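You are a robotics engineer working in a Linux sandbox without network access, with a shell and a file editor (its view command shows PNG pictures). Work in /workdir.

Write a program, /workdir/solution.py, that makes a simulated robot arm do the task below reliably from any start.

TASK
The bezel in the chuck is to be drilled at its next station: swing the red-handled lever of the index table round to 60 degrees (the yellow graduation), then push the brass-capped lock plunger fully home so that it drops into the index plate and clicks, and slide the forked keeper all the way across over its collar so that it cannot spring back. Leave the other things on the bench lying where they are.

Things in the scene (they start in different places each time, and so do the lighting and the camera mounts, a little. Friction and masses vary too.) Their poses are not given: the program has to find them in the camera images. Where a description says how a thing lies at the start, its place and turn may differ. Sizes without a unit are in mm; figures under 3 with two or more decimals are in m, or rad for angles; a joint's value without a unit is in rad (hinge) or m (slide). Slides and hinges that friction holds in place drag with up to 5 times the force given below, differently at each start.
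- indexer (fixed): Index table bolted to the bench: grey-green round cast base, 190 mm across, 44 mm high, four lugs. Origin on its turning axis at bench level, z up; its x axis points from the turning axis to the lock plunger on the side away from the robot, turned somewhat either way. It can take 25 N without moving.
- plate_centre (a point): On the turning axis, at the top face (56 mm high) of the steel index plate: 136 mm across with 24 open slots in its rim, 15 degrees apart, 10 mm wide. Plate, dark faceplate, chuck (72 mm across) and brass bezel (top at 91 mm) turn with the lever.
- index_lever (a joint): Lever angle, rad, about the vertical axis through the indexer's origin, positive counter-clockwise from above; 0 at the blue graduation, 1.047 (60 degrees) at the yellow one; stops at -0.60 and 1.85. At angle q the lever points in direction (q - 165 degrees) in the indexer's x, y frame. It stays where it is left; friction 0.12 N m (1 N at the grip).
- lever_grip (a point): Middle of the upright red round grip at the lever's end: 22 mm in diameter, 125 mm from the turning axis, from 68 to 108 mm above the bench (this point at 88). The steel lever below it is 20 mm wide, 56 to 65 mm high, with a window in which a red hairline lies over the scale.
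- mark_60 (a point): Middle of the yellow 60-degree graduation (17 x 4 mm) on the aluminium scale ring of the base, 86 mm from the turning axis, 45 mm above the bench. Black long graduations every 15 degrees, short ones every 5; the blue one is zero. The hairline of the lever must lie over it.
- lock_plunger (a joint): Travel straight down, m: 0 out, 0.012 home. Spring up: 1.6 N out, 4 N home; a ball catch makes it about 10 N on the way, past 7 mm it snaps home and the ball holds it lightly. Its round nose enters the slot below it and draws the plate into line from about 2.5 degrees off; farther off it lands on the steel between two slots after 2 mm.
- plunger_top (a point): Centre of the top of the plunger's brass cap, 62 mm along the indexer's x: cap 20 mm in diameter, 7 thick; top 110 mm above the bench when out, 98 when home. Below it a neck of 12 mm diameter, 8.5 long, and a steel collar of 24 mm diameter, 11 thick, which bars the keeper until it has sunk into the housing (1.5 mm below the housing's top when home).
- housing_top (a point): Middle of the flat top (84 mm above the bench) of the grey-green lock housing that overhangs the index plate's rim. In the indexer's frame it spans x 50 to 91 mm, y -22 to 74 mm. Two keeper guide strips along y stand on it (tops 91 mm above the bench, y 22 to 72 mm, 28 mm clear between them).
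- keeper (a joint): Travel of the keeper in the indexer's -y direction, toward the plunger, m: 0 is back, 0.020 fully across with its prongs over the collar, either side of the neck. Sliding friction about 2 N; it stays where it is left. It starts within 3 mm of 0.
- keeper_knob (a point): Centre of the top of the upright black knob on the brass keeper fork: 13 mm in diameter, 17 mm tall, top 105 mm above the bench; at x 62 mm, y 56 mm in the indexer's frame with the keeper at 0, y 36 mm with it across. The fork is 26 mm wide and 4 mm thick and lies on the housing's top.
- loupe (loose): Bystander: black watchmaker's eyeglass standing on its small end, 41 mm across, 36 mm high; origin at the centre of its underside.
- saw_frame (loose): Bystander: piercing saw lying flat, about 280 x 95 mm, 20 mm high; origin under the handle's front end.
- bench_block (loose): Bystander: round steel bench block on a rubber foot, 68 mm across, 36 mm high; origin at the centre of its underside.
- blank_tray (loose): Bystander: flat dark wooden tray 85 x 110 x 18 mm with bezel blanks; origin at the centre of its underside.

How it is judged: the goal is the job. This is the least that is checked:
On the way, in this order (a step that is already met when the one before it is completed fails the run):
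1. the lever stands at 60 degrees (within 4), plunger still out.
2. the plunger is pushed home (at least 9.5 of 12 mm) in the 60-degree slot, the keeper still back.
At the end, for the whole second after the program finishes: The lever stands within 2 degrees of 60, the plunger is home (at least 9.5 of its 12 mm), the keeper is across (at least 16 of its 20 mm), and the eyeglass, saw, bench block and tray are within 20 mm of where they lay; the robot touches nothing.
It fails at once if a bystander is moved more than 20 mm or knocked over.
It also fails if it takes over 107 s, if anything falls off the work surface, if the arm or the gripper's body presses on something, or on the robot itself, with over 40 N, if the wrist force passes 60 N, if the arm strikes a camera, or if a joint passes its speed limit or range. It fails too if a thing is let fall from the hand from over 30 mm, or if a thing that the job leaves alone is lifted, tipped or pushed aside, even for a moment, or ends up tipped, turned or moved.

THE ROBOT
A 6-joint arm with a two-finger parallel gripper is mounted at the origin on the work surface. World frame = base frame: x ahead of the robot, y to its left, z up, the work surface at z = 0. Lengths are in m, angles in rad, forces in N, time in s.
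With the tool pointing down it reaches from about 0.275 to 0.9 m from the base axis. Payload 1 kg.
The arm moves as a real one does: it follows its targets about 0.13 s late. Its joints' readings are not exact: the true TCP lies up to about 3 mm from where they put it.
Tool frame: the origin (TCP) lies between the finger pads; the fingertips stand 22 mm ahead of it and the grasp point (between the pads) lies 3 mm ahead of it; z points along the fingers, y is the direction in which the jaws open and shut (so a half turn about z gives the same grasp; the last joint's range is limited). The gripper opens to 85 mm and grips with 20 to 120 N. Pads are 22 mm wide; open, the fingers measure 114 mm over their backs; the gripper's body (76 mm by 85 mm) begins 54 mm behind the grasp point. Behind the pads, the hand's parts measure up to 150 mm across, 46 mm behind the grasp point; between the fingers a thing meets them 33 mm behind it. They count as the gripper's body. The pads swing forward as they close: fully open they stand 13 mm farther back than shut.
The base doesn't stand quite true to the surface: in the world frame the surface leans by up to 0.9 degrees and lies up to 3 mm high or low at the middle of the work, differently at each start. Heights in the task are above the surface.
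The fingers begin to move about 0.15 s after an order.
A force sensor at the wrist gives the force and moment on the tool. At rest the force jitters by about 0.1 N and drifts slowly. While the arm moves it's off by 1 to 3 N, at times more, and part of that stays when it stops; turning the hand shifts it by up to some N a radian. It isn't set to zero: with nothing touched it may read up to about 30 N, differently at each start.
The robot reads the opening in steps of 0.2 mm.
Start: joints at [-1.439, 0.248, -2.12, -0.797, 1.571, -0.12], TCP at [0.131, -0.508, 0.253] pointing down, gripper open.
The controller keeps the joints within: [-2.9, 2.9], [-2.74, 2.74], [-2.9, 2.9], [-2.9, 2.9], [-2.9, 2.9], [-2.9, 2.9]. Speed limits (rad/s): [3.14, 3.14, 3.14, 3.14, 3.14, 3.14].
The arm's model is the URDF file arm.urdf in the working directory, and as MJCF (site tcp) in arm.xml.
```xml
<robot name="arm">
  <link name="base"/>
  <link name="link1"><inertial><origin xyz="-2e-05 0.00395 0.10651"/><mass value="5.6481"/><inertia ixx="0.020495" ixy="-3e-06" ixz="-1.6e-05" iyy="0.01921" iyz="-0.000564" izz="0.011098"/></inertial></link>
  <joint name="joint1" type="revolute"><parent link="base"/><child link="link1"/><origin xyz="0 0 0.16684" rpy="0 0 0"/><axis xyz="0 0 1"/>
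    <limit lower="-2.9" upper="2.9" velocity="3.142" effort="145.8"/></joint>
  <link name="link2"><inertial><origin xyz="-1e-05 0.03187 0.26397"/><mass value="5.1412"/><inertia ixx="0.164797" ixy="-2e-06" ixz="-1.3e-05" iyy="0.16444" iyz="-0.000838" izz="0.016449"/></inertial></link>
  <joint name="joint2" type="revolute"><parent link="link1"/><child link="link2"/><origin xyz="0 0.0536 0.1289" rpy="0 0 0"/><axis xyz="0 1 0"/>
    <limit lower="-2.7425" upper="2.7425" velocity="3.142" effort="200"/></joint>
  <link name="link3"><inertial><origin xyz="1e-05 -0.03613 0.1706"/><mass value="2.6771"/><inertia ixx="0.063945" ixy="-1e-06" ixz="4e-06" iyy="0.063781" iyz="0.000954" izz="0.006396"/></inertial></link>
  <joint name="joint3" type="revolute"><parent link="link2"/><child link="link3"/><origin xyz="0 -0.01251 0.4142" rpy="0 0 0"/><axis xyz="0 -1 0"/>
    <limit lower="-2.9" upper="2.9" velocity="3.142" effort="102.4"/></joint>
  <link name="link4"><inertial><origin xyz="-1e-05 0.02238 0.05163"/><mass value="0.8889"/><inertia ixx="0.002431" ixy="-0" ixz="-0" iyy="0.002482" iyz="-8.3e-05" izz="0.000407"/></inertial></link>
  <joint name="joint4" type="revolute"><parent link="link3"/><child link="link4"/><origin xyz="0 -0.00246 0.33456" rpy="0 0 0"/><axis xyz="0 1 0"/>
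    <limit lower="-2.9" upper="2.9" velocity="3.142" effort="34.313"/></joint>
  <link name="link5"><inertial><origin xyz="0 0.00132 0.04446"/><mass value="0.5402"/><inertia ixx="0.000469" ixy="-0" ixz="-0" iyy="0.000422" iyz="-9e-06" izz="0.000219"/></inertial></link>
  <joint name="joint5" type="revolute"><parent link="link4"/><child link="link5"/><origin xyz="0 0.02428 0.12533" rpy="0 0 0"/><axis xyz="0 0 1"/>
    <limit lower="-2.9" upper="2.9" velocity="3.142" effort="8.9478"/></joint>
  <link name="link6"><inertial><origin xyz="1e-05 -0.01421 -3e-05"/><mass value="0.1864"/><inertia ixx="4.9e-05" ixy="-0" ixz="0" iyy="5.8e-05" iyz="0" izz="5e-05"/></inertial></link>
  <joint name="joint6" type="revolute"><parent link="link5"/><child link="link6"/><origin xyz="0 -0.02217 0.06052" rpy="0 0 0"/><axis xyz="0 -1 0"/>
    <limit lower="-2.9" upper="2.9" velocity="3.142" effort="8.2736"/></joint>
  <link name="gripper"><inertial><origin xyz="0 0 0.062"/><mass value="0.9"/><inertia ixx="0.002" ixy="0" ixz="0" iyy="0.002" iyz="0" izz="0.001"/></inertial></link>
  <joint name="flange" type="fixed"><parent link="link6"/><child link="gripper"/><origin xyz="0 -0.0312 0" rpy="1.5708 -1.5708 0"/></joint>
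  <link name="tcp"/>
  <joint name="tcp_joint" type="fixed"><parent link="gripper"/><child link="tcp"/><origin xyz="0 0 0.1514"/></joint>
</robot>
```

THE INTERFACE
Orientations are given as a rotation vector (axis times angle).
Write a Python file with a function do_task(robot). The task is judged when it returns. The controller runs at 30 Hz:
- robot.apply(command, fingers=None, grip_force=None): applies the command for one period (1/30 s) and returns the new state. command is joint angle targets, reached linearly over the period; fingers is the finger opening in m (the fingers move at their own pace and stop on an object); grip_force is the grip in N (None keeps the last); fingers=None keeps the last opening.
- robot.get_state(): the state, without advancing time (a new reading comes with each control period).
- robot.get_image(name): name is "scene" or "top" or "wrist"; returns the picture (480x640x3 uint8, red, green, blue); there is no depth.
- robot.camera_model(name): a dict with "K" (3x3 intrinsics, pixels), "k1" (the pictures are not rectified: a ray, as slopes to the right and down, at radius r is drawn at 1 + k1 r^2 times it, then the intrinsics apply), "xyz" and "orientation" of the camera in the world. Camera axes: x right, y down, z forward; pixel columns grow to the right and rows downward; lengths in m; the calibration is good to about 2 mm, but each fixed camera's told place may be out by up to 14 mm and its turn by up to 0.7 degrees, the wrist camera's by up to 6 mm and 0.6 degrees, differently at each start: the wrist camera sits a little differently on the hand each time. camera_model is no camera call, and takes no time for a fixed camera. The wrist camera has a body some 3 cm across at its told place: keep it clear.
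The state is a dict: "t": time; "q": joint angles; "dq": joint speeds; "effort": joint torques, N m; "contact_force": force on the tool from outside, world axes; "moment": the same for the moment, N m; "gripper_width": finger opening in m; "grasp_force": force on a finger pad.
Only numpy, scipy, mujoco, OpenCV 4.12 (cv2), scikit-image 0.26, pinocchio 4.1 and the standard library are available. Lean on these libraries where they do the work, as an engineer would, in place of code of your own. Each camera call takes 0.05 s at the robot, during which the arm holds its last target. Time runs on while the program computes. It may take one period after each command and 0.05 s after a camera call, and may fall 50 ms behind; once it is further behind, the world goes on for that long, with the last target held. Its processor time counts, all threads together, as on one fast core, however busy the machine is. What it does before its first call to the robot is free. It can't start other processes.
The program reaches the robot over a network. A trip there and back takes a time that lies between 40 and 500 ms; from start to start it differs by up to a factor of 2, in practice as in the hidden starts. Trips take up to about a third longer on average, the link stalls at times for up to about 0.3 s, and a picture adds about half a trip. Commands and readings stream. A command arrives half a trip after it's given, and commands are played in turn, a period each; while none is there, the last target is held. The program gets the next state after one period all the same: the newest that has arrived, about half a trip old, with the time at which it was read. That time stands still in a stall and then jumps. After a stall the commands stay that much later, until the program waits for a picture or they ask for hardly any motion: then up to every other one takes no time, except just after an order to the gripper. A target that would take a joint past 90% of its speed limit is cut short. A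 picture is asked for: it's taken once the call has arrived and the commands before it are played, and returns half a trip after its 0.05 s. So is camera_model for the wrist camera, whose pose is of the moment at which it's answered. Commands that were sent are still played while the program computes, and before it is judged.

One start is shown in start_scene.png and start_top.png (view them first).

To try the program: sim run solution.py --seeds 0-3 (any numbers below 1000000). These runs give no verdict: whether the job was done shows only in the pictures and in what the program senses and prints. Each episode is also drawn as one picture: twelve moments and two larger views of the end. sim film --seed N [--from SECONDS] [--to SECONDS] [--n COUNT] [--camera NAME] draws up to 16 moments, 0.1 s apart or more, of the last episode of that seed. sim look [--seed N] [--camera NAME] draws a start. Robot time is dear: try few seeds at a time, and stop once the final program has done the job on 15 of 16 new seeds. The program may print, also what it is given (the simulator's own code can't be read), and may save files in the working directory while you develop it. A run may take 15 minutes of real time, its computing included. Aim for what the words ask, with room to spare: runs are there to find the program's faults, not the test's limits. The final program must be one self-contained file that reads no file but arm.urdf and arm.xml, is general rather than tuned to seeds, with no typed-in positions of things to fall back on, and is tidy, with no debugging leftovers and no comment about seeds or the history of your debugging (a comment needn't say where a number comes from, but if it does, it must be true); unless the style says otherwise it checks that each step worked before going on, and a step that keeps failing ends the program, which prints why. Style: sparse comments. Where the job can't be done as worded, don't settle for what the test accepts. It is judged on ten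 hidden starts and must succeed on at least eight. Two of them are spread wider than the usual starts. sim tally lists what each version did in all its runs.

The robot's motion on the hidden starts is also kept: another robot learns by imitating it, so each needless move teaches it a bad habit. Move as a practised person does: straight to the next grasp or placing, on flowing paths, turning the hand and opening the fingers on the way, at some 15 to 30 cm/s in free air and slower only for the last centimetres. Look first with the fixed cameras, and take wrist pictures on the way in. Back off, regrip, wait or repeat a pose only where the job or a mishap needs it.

View /workdir/start_scene.png

View /workdir/start_top.png

```bash
cd /workdir; ls -la; cat arm.xml; sim --help; nproc
```

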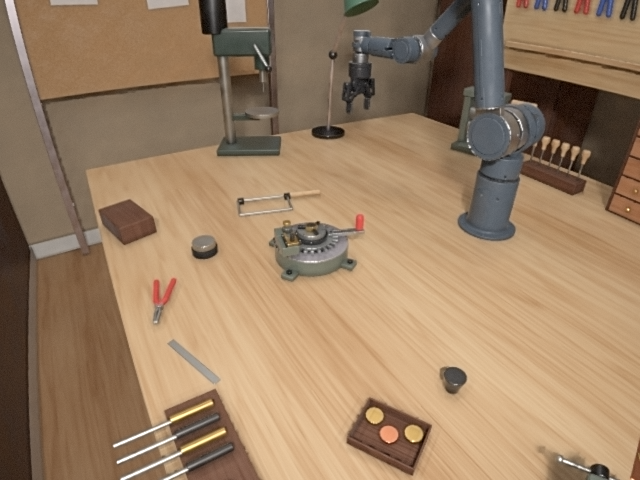

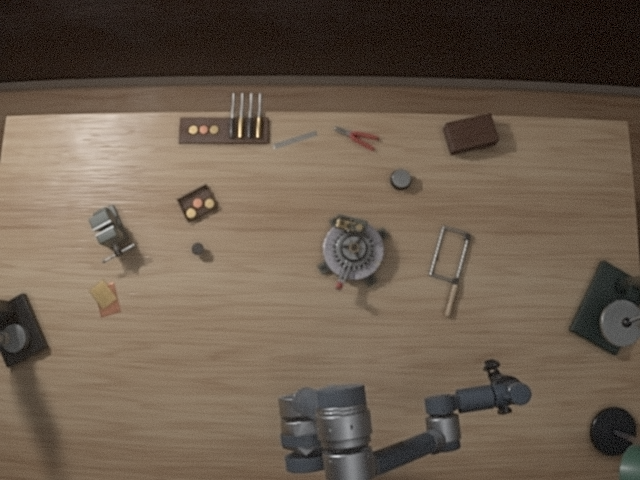

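```text
total 868
drwxr-xr-x  3 agent agent   4096 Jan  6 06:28 .
drwxr-xr-x 23 root  root    4096 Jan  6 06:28 ..
-rw-r--r--  1 agent agent   3038 Jan  1  1970 arm.urdf
-rw-r--r--  1 agent agent   2079 Jan  1  1970 arm.xml
drwxr-xr-x  2 agent agent   4096 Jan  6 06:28 pics
-rw-r--r--  1 agent agent 411524 Jan  1  1970 start_scene.png
-rw-r--r--  1 agent agent 454406 Jan  1  1970 start_top.png
<mujoco model="arm">
  <compiler angle="radian" eulerseq="XYZ"/>
  <worldbody>
    <body name="link1" pos="0 0 0.16684" euler="0 0 0">
      <joint name="joint1" axis="0 0 1" range="-2.9 2.9" armature="2.01"/>
      <inertial pos="-2e-05 0.00395 0.10651" mass="5.6481" fullinertia="0.020495 0.01921 0.011098 -3e-06 -1.6e-05 -0.000564"/>
      <body name="link2" pos="0 0.0536 0.1289" euler="0 0 0">
        <joint name="joint2" axis="0 1 0" range="-2.7425 2.7425" armature="3.22"/>
        <inertial pos="-1e-05 0.03187 0.26397" mass="5.1412" fullinertia="0.164797 0.16444 0.016449 -2e-06 -1.3e-05 -0.000838"/>
        <body name="link3" pos="0 -0.01251 0.4142" euler="0 0 0">
          <joint name="joint3" axis="0 -1 0" range="-2.9 2.9" armature="1.08"/>
          <inertial pos="1e-05 -0.03613 0.1706" mass="2.6771" fullinertia="0.063945 0.063781 0.006396 -1e-06 4e-06 0.000954"/>
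          <body name="link4" pos="0 -0.00246 0.33456" euler="0 0 0">
            <joint name="joint4" axis="0 1 0" range="-2.9 2.9" armature="0.202"/>
            <inertial pos="-1e-05 0.02238 0.05163" mass="0.8889" fullinertia="0.002431 0.002482 0.000407 -0 -0 -8.3e-05"/>
            <body name="link5" pos="0 0.02428 0.12533" euler="0 0 0">
              <joint name="joint5" axis="0 0 1" range="-2.9 2.9" armature="0.0332"/>
              <inertial pos="0 0.00132 0.04446" mass="0.5402" fullinertia="0.000469 0.000422 0.000219 -0 -0 -9e-06"/>
              <body name="link6" pos="0 -0.02217 0.06052" euler="0 0 0">
                <joint name="joint6" axis="0 -1 0" range="-2.9 2.9" armature="0.0186"/>
                <inertial pos="1e-05 -0.01421 -3e-05" mass="0.1864" fullinertia="4.9e-05 5.8e-05 5e-05 -0 0 0"/>
                <body name="gripper" pos="0 -0.0312 0" euler="1.5708 -1.5708 0">
                  <inertial pos="0 0 0.062" mass="0.9" diaginertia="0.002 0.002 0.001"/>
                  <site name="tcp" pos="0 0 0.1514"/>
                </body>
              </body>
            </body>
          </body>
        </body>
      </body>
    </body>
  </worldbody>
</mujoco>usage: sim [-h] {run,look,film,tally} ...

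positional arguments:
  {run,look,film,tally}

options:
  -h, --help            show this help message and exit
4
```

```bash
cd /workdir; for c in run look film tally; do sim $c --help; done; sim look --seed 1 --camera wrist; ls pics; python -c "import matplotlib" 
```

```text
usage: sim run [-h] [--seeds SEEDS] [--film] program

positional arguments:
  program

options:
  -h, --help     show this help message and exit
  --seeds SEEDS
  --film
usage: sim look [-h] [--seed SEED] [--camera CAMERA]

options:
  -h, --help       show this help message and exit
  --seed SEED
  --camera CAMERA
usage: sim film [-h] [--seed SEED] [--from START] [--to STOP] [--n N]
                [--camera CAMERA]

options:
  -h, --help       show this help message and exit
  --seed SEED
  --from START
  --to STOP
  --n N
  --camera CAMERA
usage: sim tally [-h] [program]

positional arguments:
  program

options:
  -h, --help  show this help message and exit
picture: /workdir/pics/look_1.png
look_1.png
Traceback (most recent call last):
  File "<string>", line 1, in <module>
    import matplotlib
ModuleNotFoundError: No module named 'matplotlib'
```

View /workdir/pics/look_1.png

```bash
cd /workdir; python -c "
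import cv2
a=cv2.imread('start_scene.png')[190:300,250:380];b=cv2.imread('start_top.png')[195:305,290:420]
cv2.imwrite('pics/z.png',cv2.resize(cv2.hconcat([a,b]),None,fx=6,fy=6,interpolation=cv2.INTER_CUBIC))"
```

View /workdir/pics/z.png

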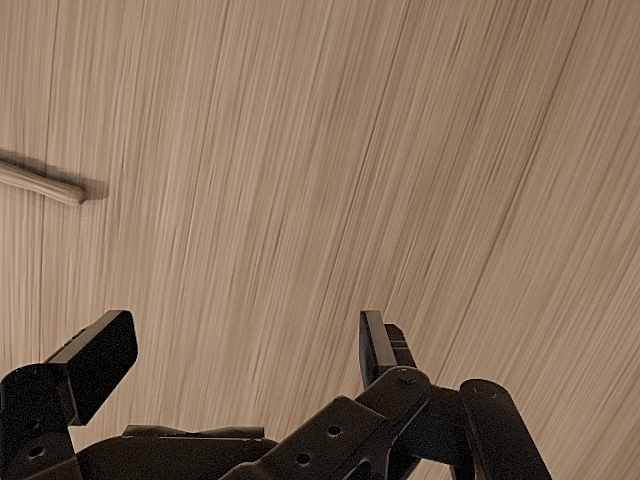

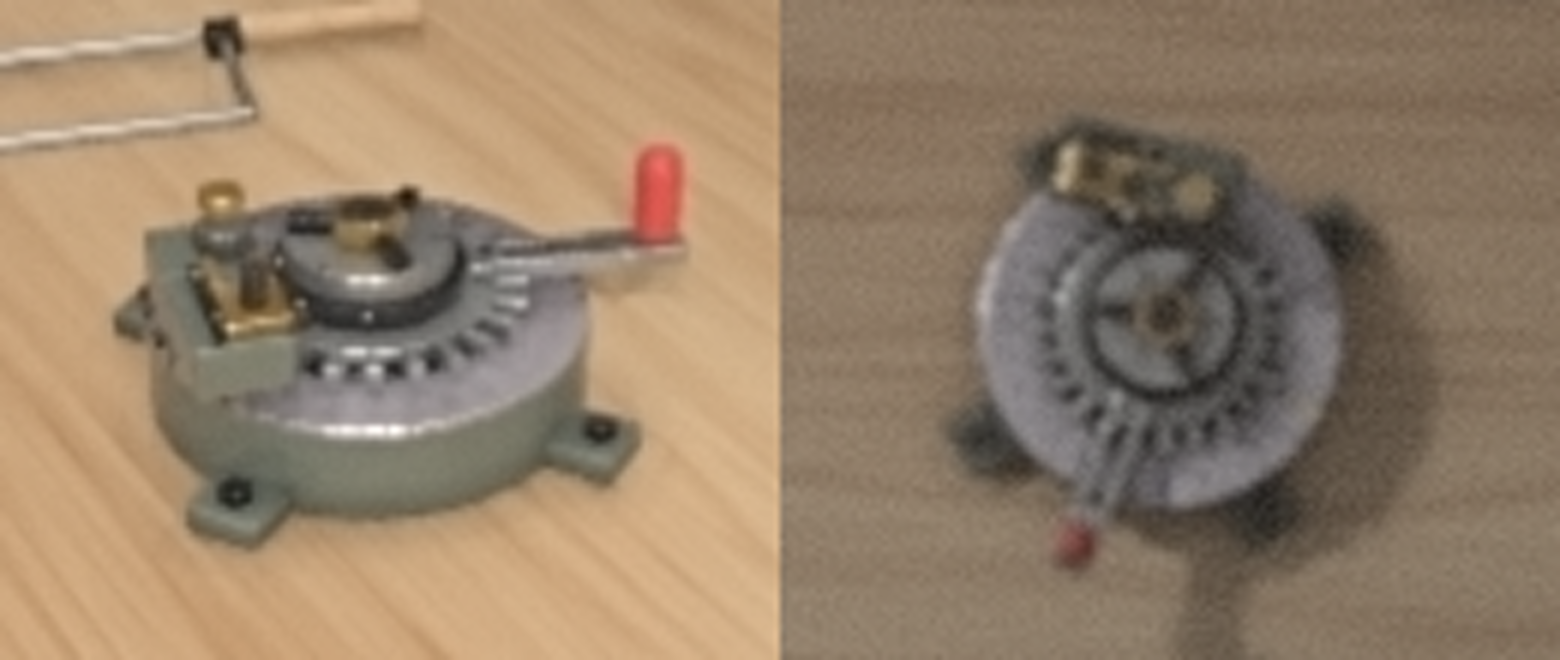

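```bash
cd /workdir; mkdir -p dev data; cat > dev/p0.py <<'E'
import numpy as np, pickle, time, os
def do_task(robot):
    s=robot.get_state(); print(s)
    d={'s':s}
    for n in ('top','scene','wrist'):
        d[n]=(robot.get_image(n),robot.camera_model(n)); print(n,d[n][1], robot.get_state()['t'])
    k=len(os.listdir('data'))
    pickle.dump(d,open(f'data/start_{k}.pkl','wb'))
E
sim run dev/p0.py --seeds 0-1; ls data pics
for s in 2 3 4 5 6 7 8 9 10 11 12 13; do sim look --seed $s --camera top >/dev/null; cp pics/look_$s.png data/top_$s.png; done; ls pics
```

```text
seed 0: ran (3.53 s)
  peaks (forces smoothed over 0.04 s; joint_speed as a share of its limit): {'wrist_N': 0.06, 'joint_speed': 0.0}
  printed:
    {'t': 0.0, 'q': array([-1.43909058,  0.24762255, -2.12678544, -0.79078124,  1.57079997,
           -0.12014838]), 'dq': array([ 0.00051755, -0.00055898, -0.00310441, -0.00092286, -0.00325961,
           -0.00025533]), 'effort': array([-5.82929089e-02, -2.73918378e+01,  1.19576565e+01, -3.44522821e+00,
           -2.46225759e-04,  1.78723214e-03]), 'contact_force': array([ 2.35072106,  4.51878704, -7.56901276]), 'moment': array([ 0.1525243 , -0.00836266,  0.04362103]), 'grasp_force': 0.0, 'gripper_width': 0.085413}
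    top {'K': array([[587.66337269,   0.        , 324.00362023],
           [  0.        , 587.66337269, 238.77295527],
           [  0.        ,   0.        ,   1.        ]]), 'k1': -0.16456500585705577, 'xyz': array([ 0.28233063, -0.0632228 ,  1.84411611]), 'orientation': array([-2.12259685,  2.15180644, -0.15814794])} 0.4333
    scene {'K': array([[403.65297745,   0.        , 328.31175825],
           [  0.        , 403.65297745, 242.70576431],
           [  0.        ,   0.        ,   1.        ]]), 'k1': -0.0911168235468396, 'xyz': array([0.94381409, 0.61707176, 0.61153538]), 'orientation': array([-0.67759305, -2.47134094,  1.29928855])} 1.05
    wrist {'K': array([[382.17143779,   0.        , 320.73321796],
           [  0.        , 382.17143779, 239.94639897],
           [  0.        ,   0.        ,   1.        ]]), 'k1': -0.058508795974359776, 'xyz': array([ 0.12392225, -0.57956657,  0.36980029]), 'orientation': array([ 0.38592191, -3.04929371, -0.45742875])} 2.05
seed 1: ran (3.43 s)
  peaks (forces smoothed over 0.04 s; joint_speed as a share of its limit): {'wrist_N': 0.59, 'joint_speed': 0.01}
  printed:
    {'t': 0.0, 'q': array([-1.43917612,  0.25329634, -2.12685616, -0.79088055,  1.570731  ,
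           -0.12008879]), 'dq': array([-0.0022536 ,  0.01521093, -0.02271434,  0.01989486,  0.00116338,
            0.00249811]), 'effort': array([ 2.62727481e-01, -2.09595876e+01,  1.20803464e+01, -3.41754036e+00,
            1.83678767e-02,  4.41564023e-03]), 'contact_force': array([ 0.67311593, -4.30739163, -1.95175881]), 'moment': array([0.02081381, 0.00315669, 0.01791713]), 'grasp_force': 0.0, 'gripper_width': 0.085413}
    top {'K': array([[587.66337269,   0.        , 324.00362023],
           [  0.        , 587.66337269, 238.77295527],
           [  0.        ,   0.        ,   1.        ]]), 'k1': -0.16456500585705577, 'xyz': array([ 0.27753388, -0.03270649,  1.85956556]), 'orientation': array([-2.11813052,  2.16204842, -0.15090145])} 0.4167
    scene {'K': array([[403.65297745,   0.        , 328.31175825],
           [  0.        , 403.65297745, 242.70576431],
           [  0.        ,   0.        ,   1.        ]]), 'k1': -0.0911168235468396, 'xyz': array([0.95678262, 0.60353183, 0.55170549]), 'orientation': array([-0.69458934, -2.43583731,  1.32501237])} 1.0083
    wrist {'K': array([[382.17143779,   0.        , 320.73321796],
           [  0.        , 382.17143779, 239.94639897],
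           [  0.        ,   0.        ,   1.        ]]), 'k1': -0.058508795974359776, 'xyz': array([ 0.12389265, -0.57995891,  0.36637694]), 'orientation': array([ 0.38569074, -3.0478751 , -0.46632492])} 1.9583
2 run
data:
start_0.pkl
start_1.pkl

pics:
look_1.png
z.png
look_1.png
look_10.png
look_11.png
look_12.png
look_13.png
look_2.png
look_3.png
look_4.png
look_5.png
look_6.png
look_7.png
look_8.png
look_9.png
z.png
```

```bash
cd /workdir; for s in 2 3 4 5 6 7 8 9 10 11 12 13; do sim look --seed $s --camera scene >/dev/null; cp pics/look_$s.png data/scene_$s.png; done; python -c "
import cv2,numpy as np
for n in ('top','scene'):
  I=[cv2.imread(f'data/{n}_{s}.png') for s in range(2,14)]
  print(I[0].shape)
  cv2.imwrite(f'pics/all_{n}.png',np.vstack([np.hstack(I[i:i+3]) for i in (0,3,6,9)]))"
```

View /workdir/pics/all_top.png

View /workdir/pics/all_scene.png

```text
(480, 640, 3)
(480, 640, 3)
```

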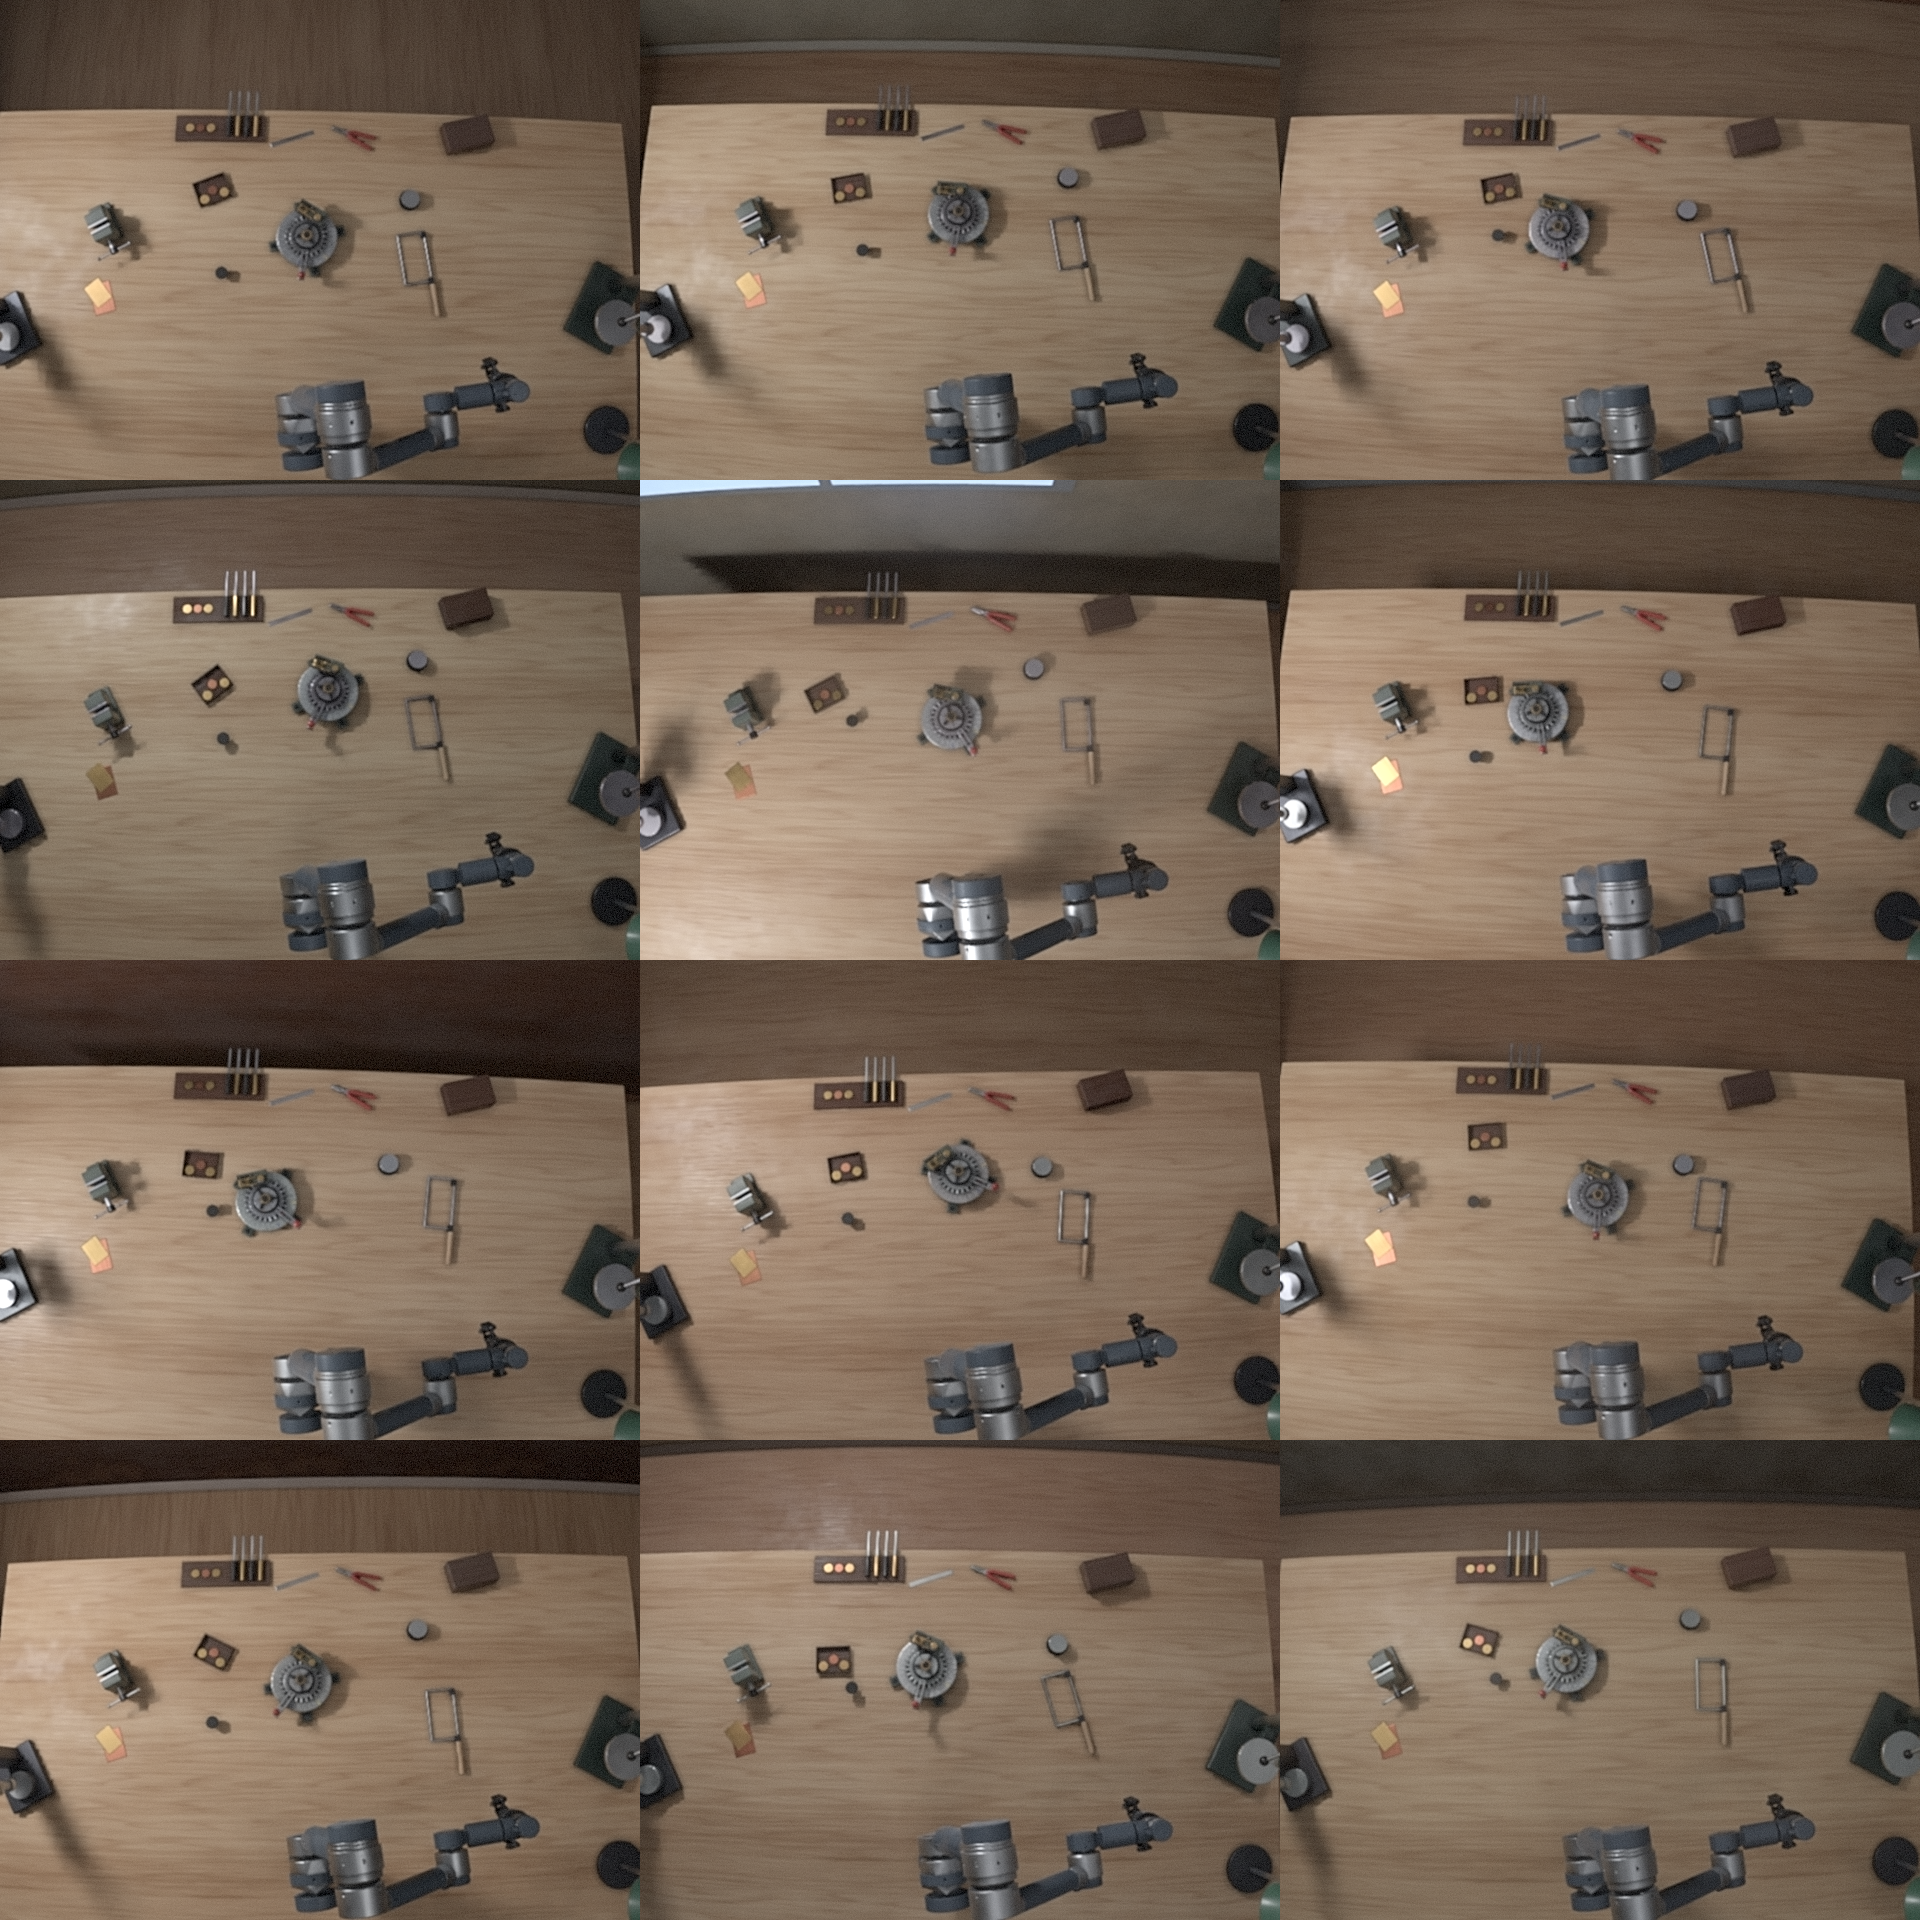

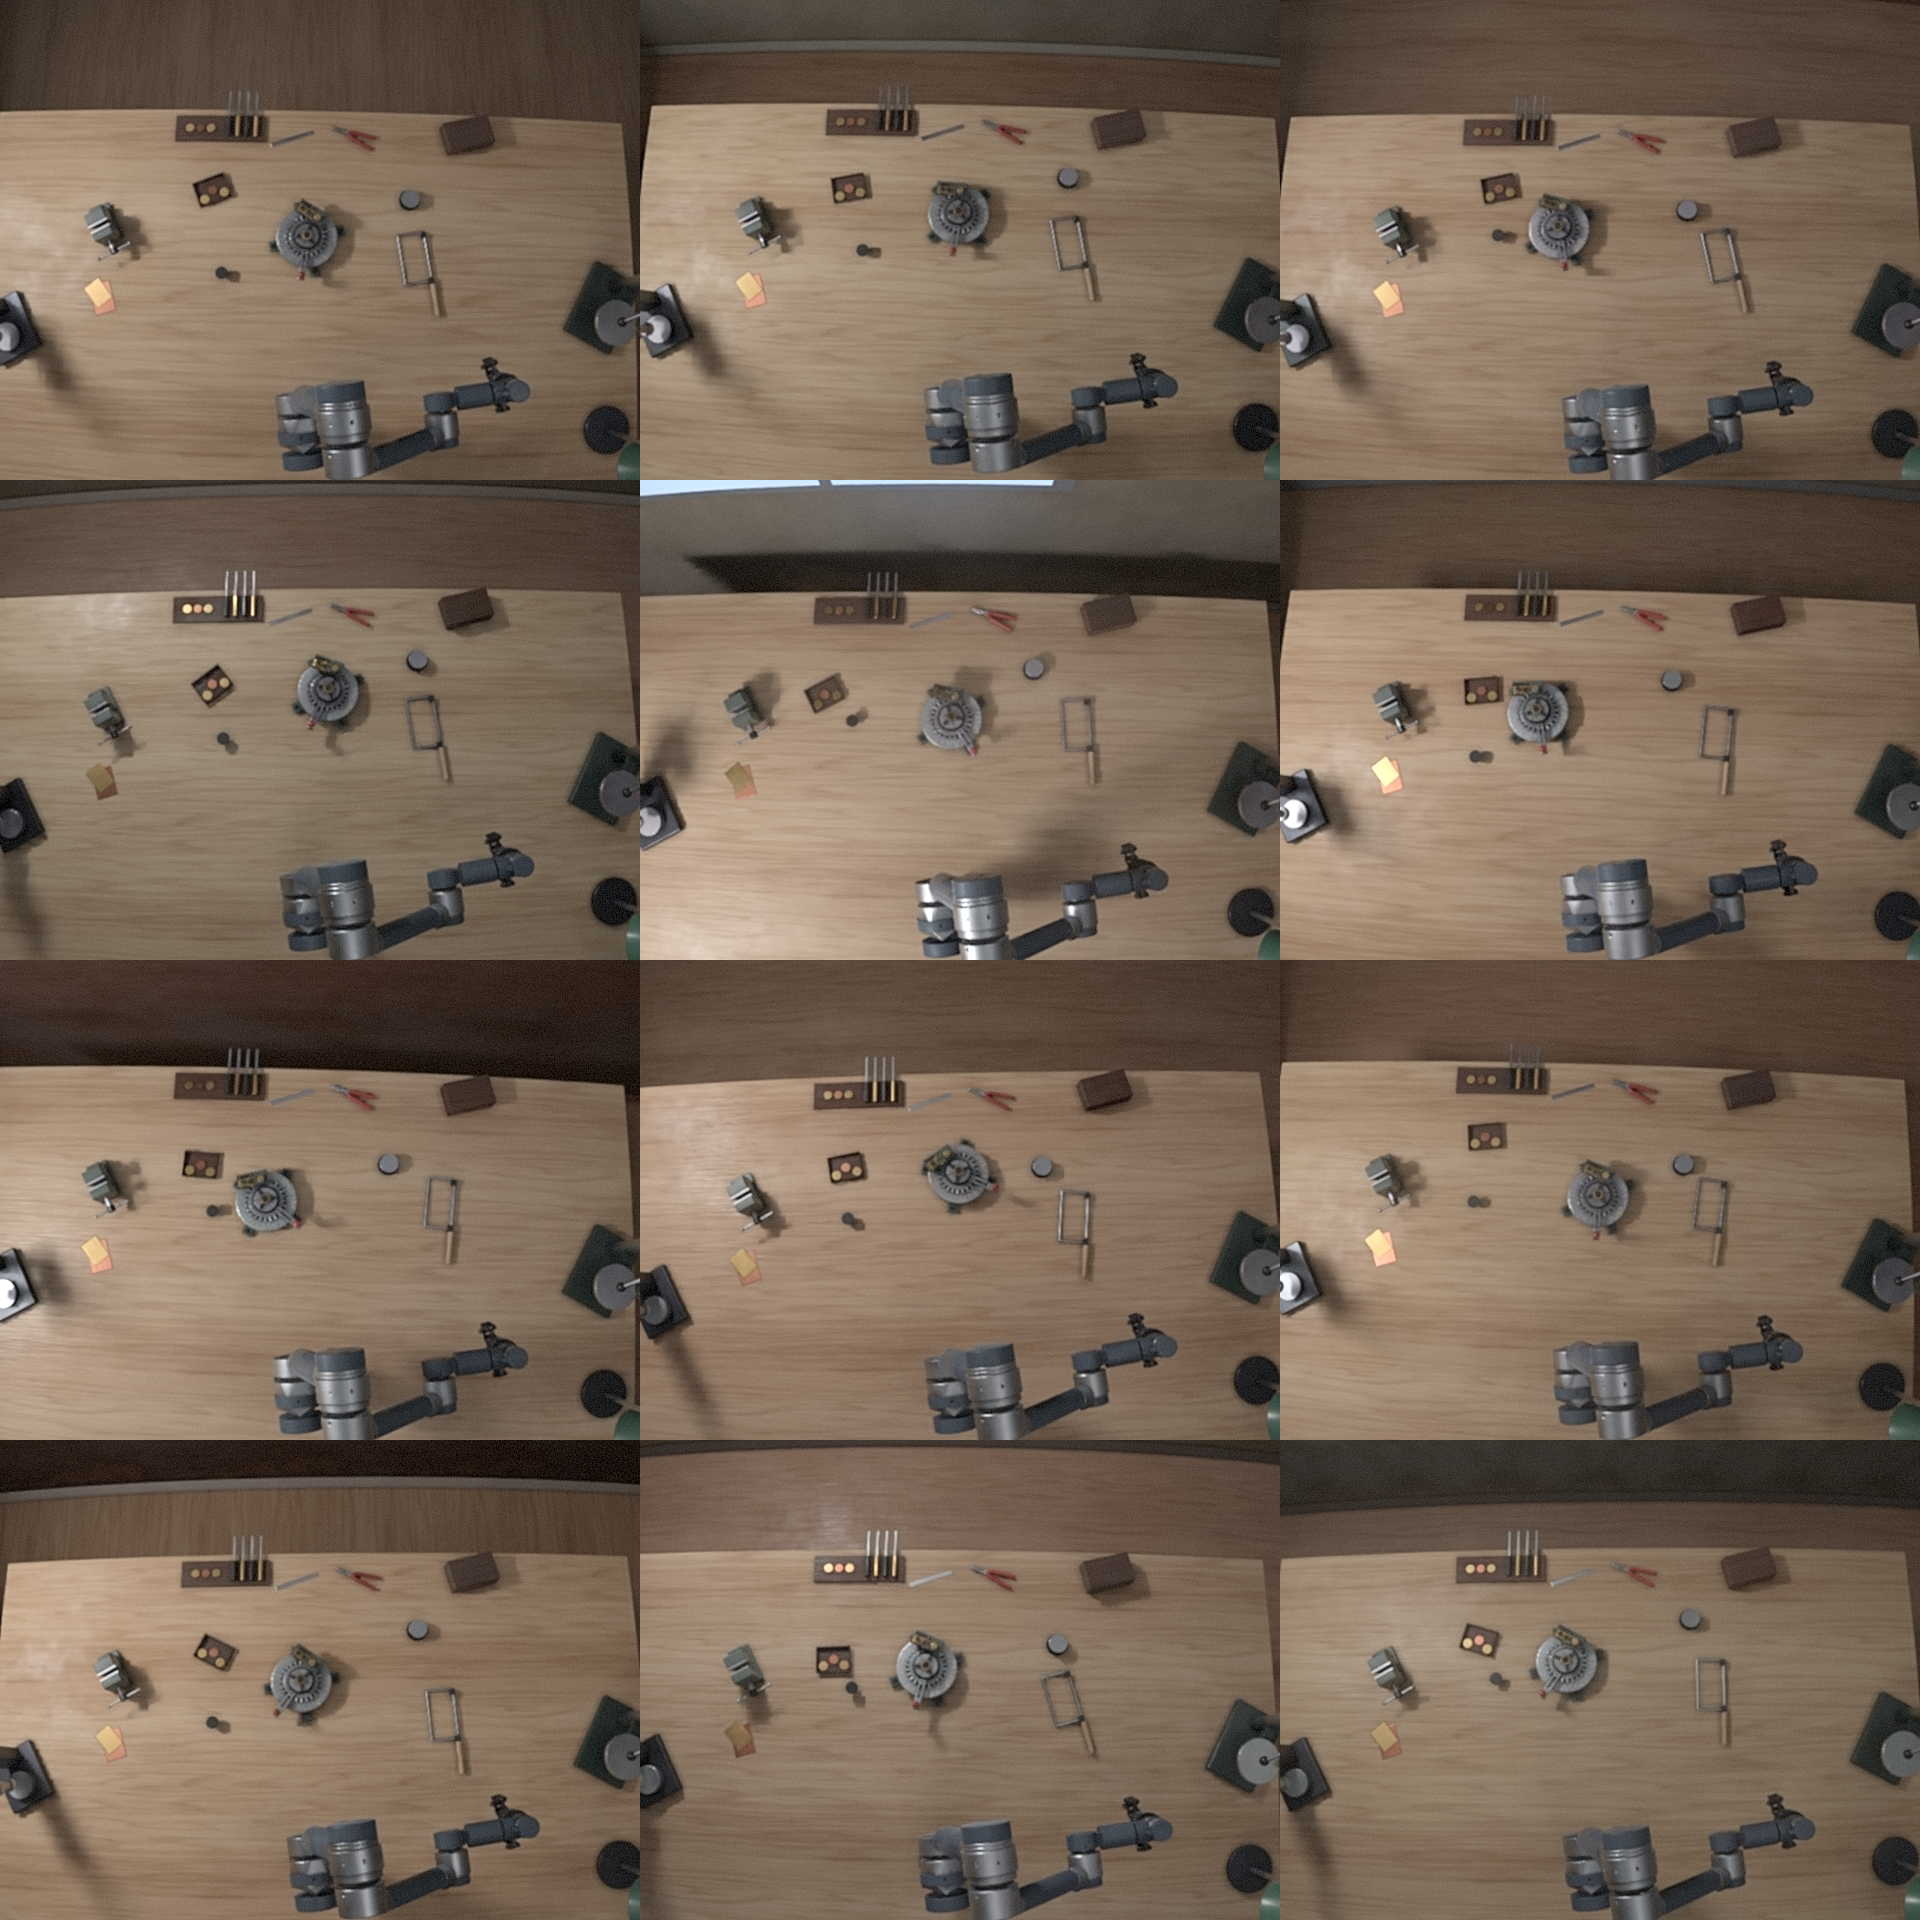

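```bash
cd /workdir; ls -la pics; sim look --seed 2 --camera scene
```

```text
total 23508
drwxr-xr-x 2 agent agent    4096 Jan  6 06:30 .
drwxr-xr-x 5 agent agent    4096 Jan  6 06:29 ..
-rw-r--r-- 1 agent agent 6290767 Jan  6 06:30 all_scene.png
-rw-r--r-- 1 agent agent 6290767 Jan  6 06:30 all_top.png
-rw-r--r-- 1 agent agent  447186 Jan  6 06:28 look_1.png
-rw-r--r-- 1 agent agent  433066 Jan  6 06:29 look_10.png
-rw-r--r-- 1 agent agent  448142 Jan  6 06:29 look_11.png
-rw-r--r-- 1 agent agent  428420 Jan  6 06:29 look_12.png
-rw-r--r-- 1 agent agent  438973 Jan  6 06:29 look_13.png
-rw-r--r-- 1 agent agent  415893 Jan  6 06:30 look_14.png
-rw-r--r-- 1 agent agent  423276 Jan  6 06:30 look_15.png
-rw-r--r-- 1 agent agent  413960 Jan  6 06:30 look_16.png
-rw-r--r-- 1 agent agent  414981 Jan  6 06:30 look_17.png
-rw-r--r-- 1 agent agent  419621 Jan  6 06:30 look_18.png
-rw-r--r-- 1 agent agent  411824 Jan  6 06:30 look_19.png
-rw-r--r-- 1 agent agent  441387 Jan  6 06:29 look_2.png
-rw-r--r-- 1 agent agent  409248 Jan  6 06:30 look_20.png
-rw-r--r-- 1 agent agent  407153 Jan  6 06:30 look_21.png
-rw-r--r-- 1 agent agent  411895 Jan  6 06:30 look_22.png
-rw-r--r-- 1 agent agent  411185 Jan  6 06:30 look_23.png
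-rw-r--r-- 1 agent agent  408444 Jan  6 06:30 look_24.png
-rw-r--r-- 1 agent agent  414564 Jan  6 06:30 look_25.png
-rw-r--r-- 1 agent agent  438154 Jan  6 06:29 look_3.png
-rw-r--r-- 1 agent agent  436388 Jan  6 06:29 look_4.png
-rw-r--r-- 1 agent agent  436459 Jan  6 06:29 look_5.png
-rw-r--r-- 1 agent agent  432135 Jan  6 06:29 look_6.png
-rw-r--r-- 1 agent agent  434844 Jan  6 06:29 look_7.png
-rw-r--r-- 1 agent agent  449227 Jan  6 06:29 look_8.png
-rw-r--r-- 1 agent agent  434133 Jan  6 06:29 look_9.png
-rw-r--r-- 1 agent agent  768761 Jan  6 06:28 z.png
picture: /workdir/pics/look_26.png
```

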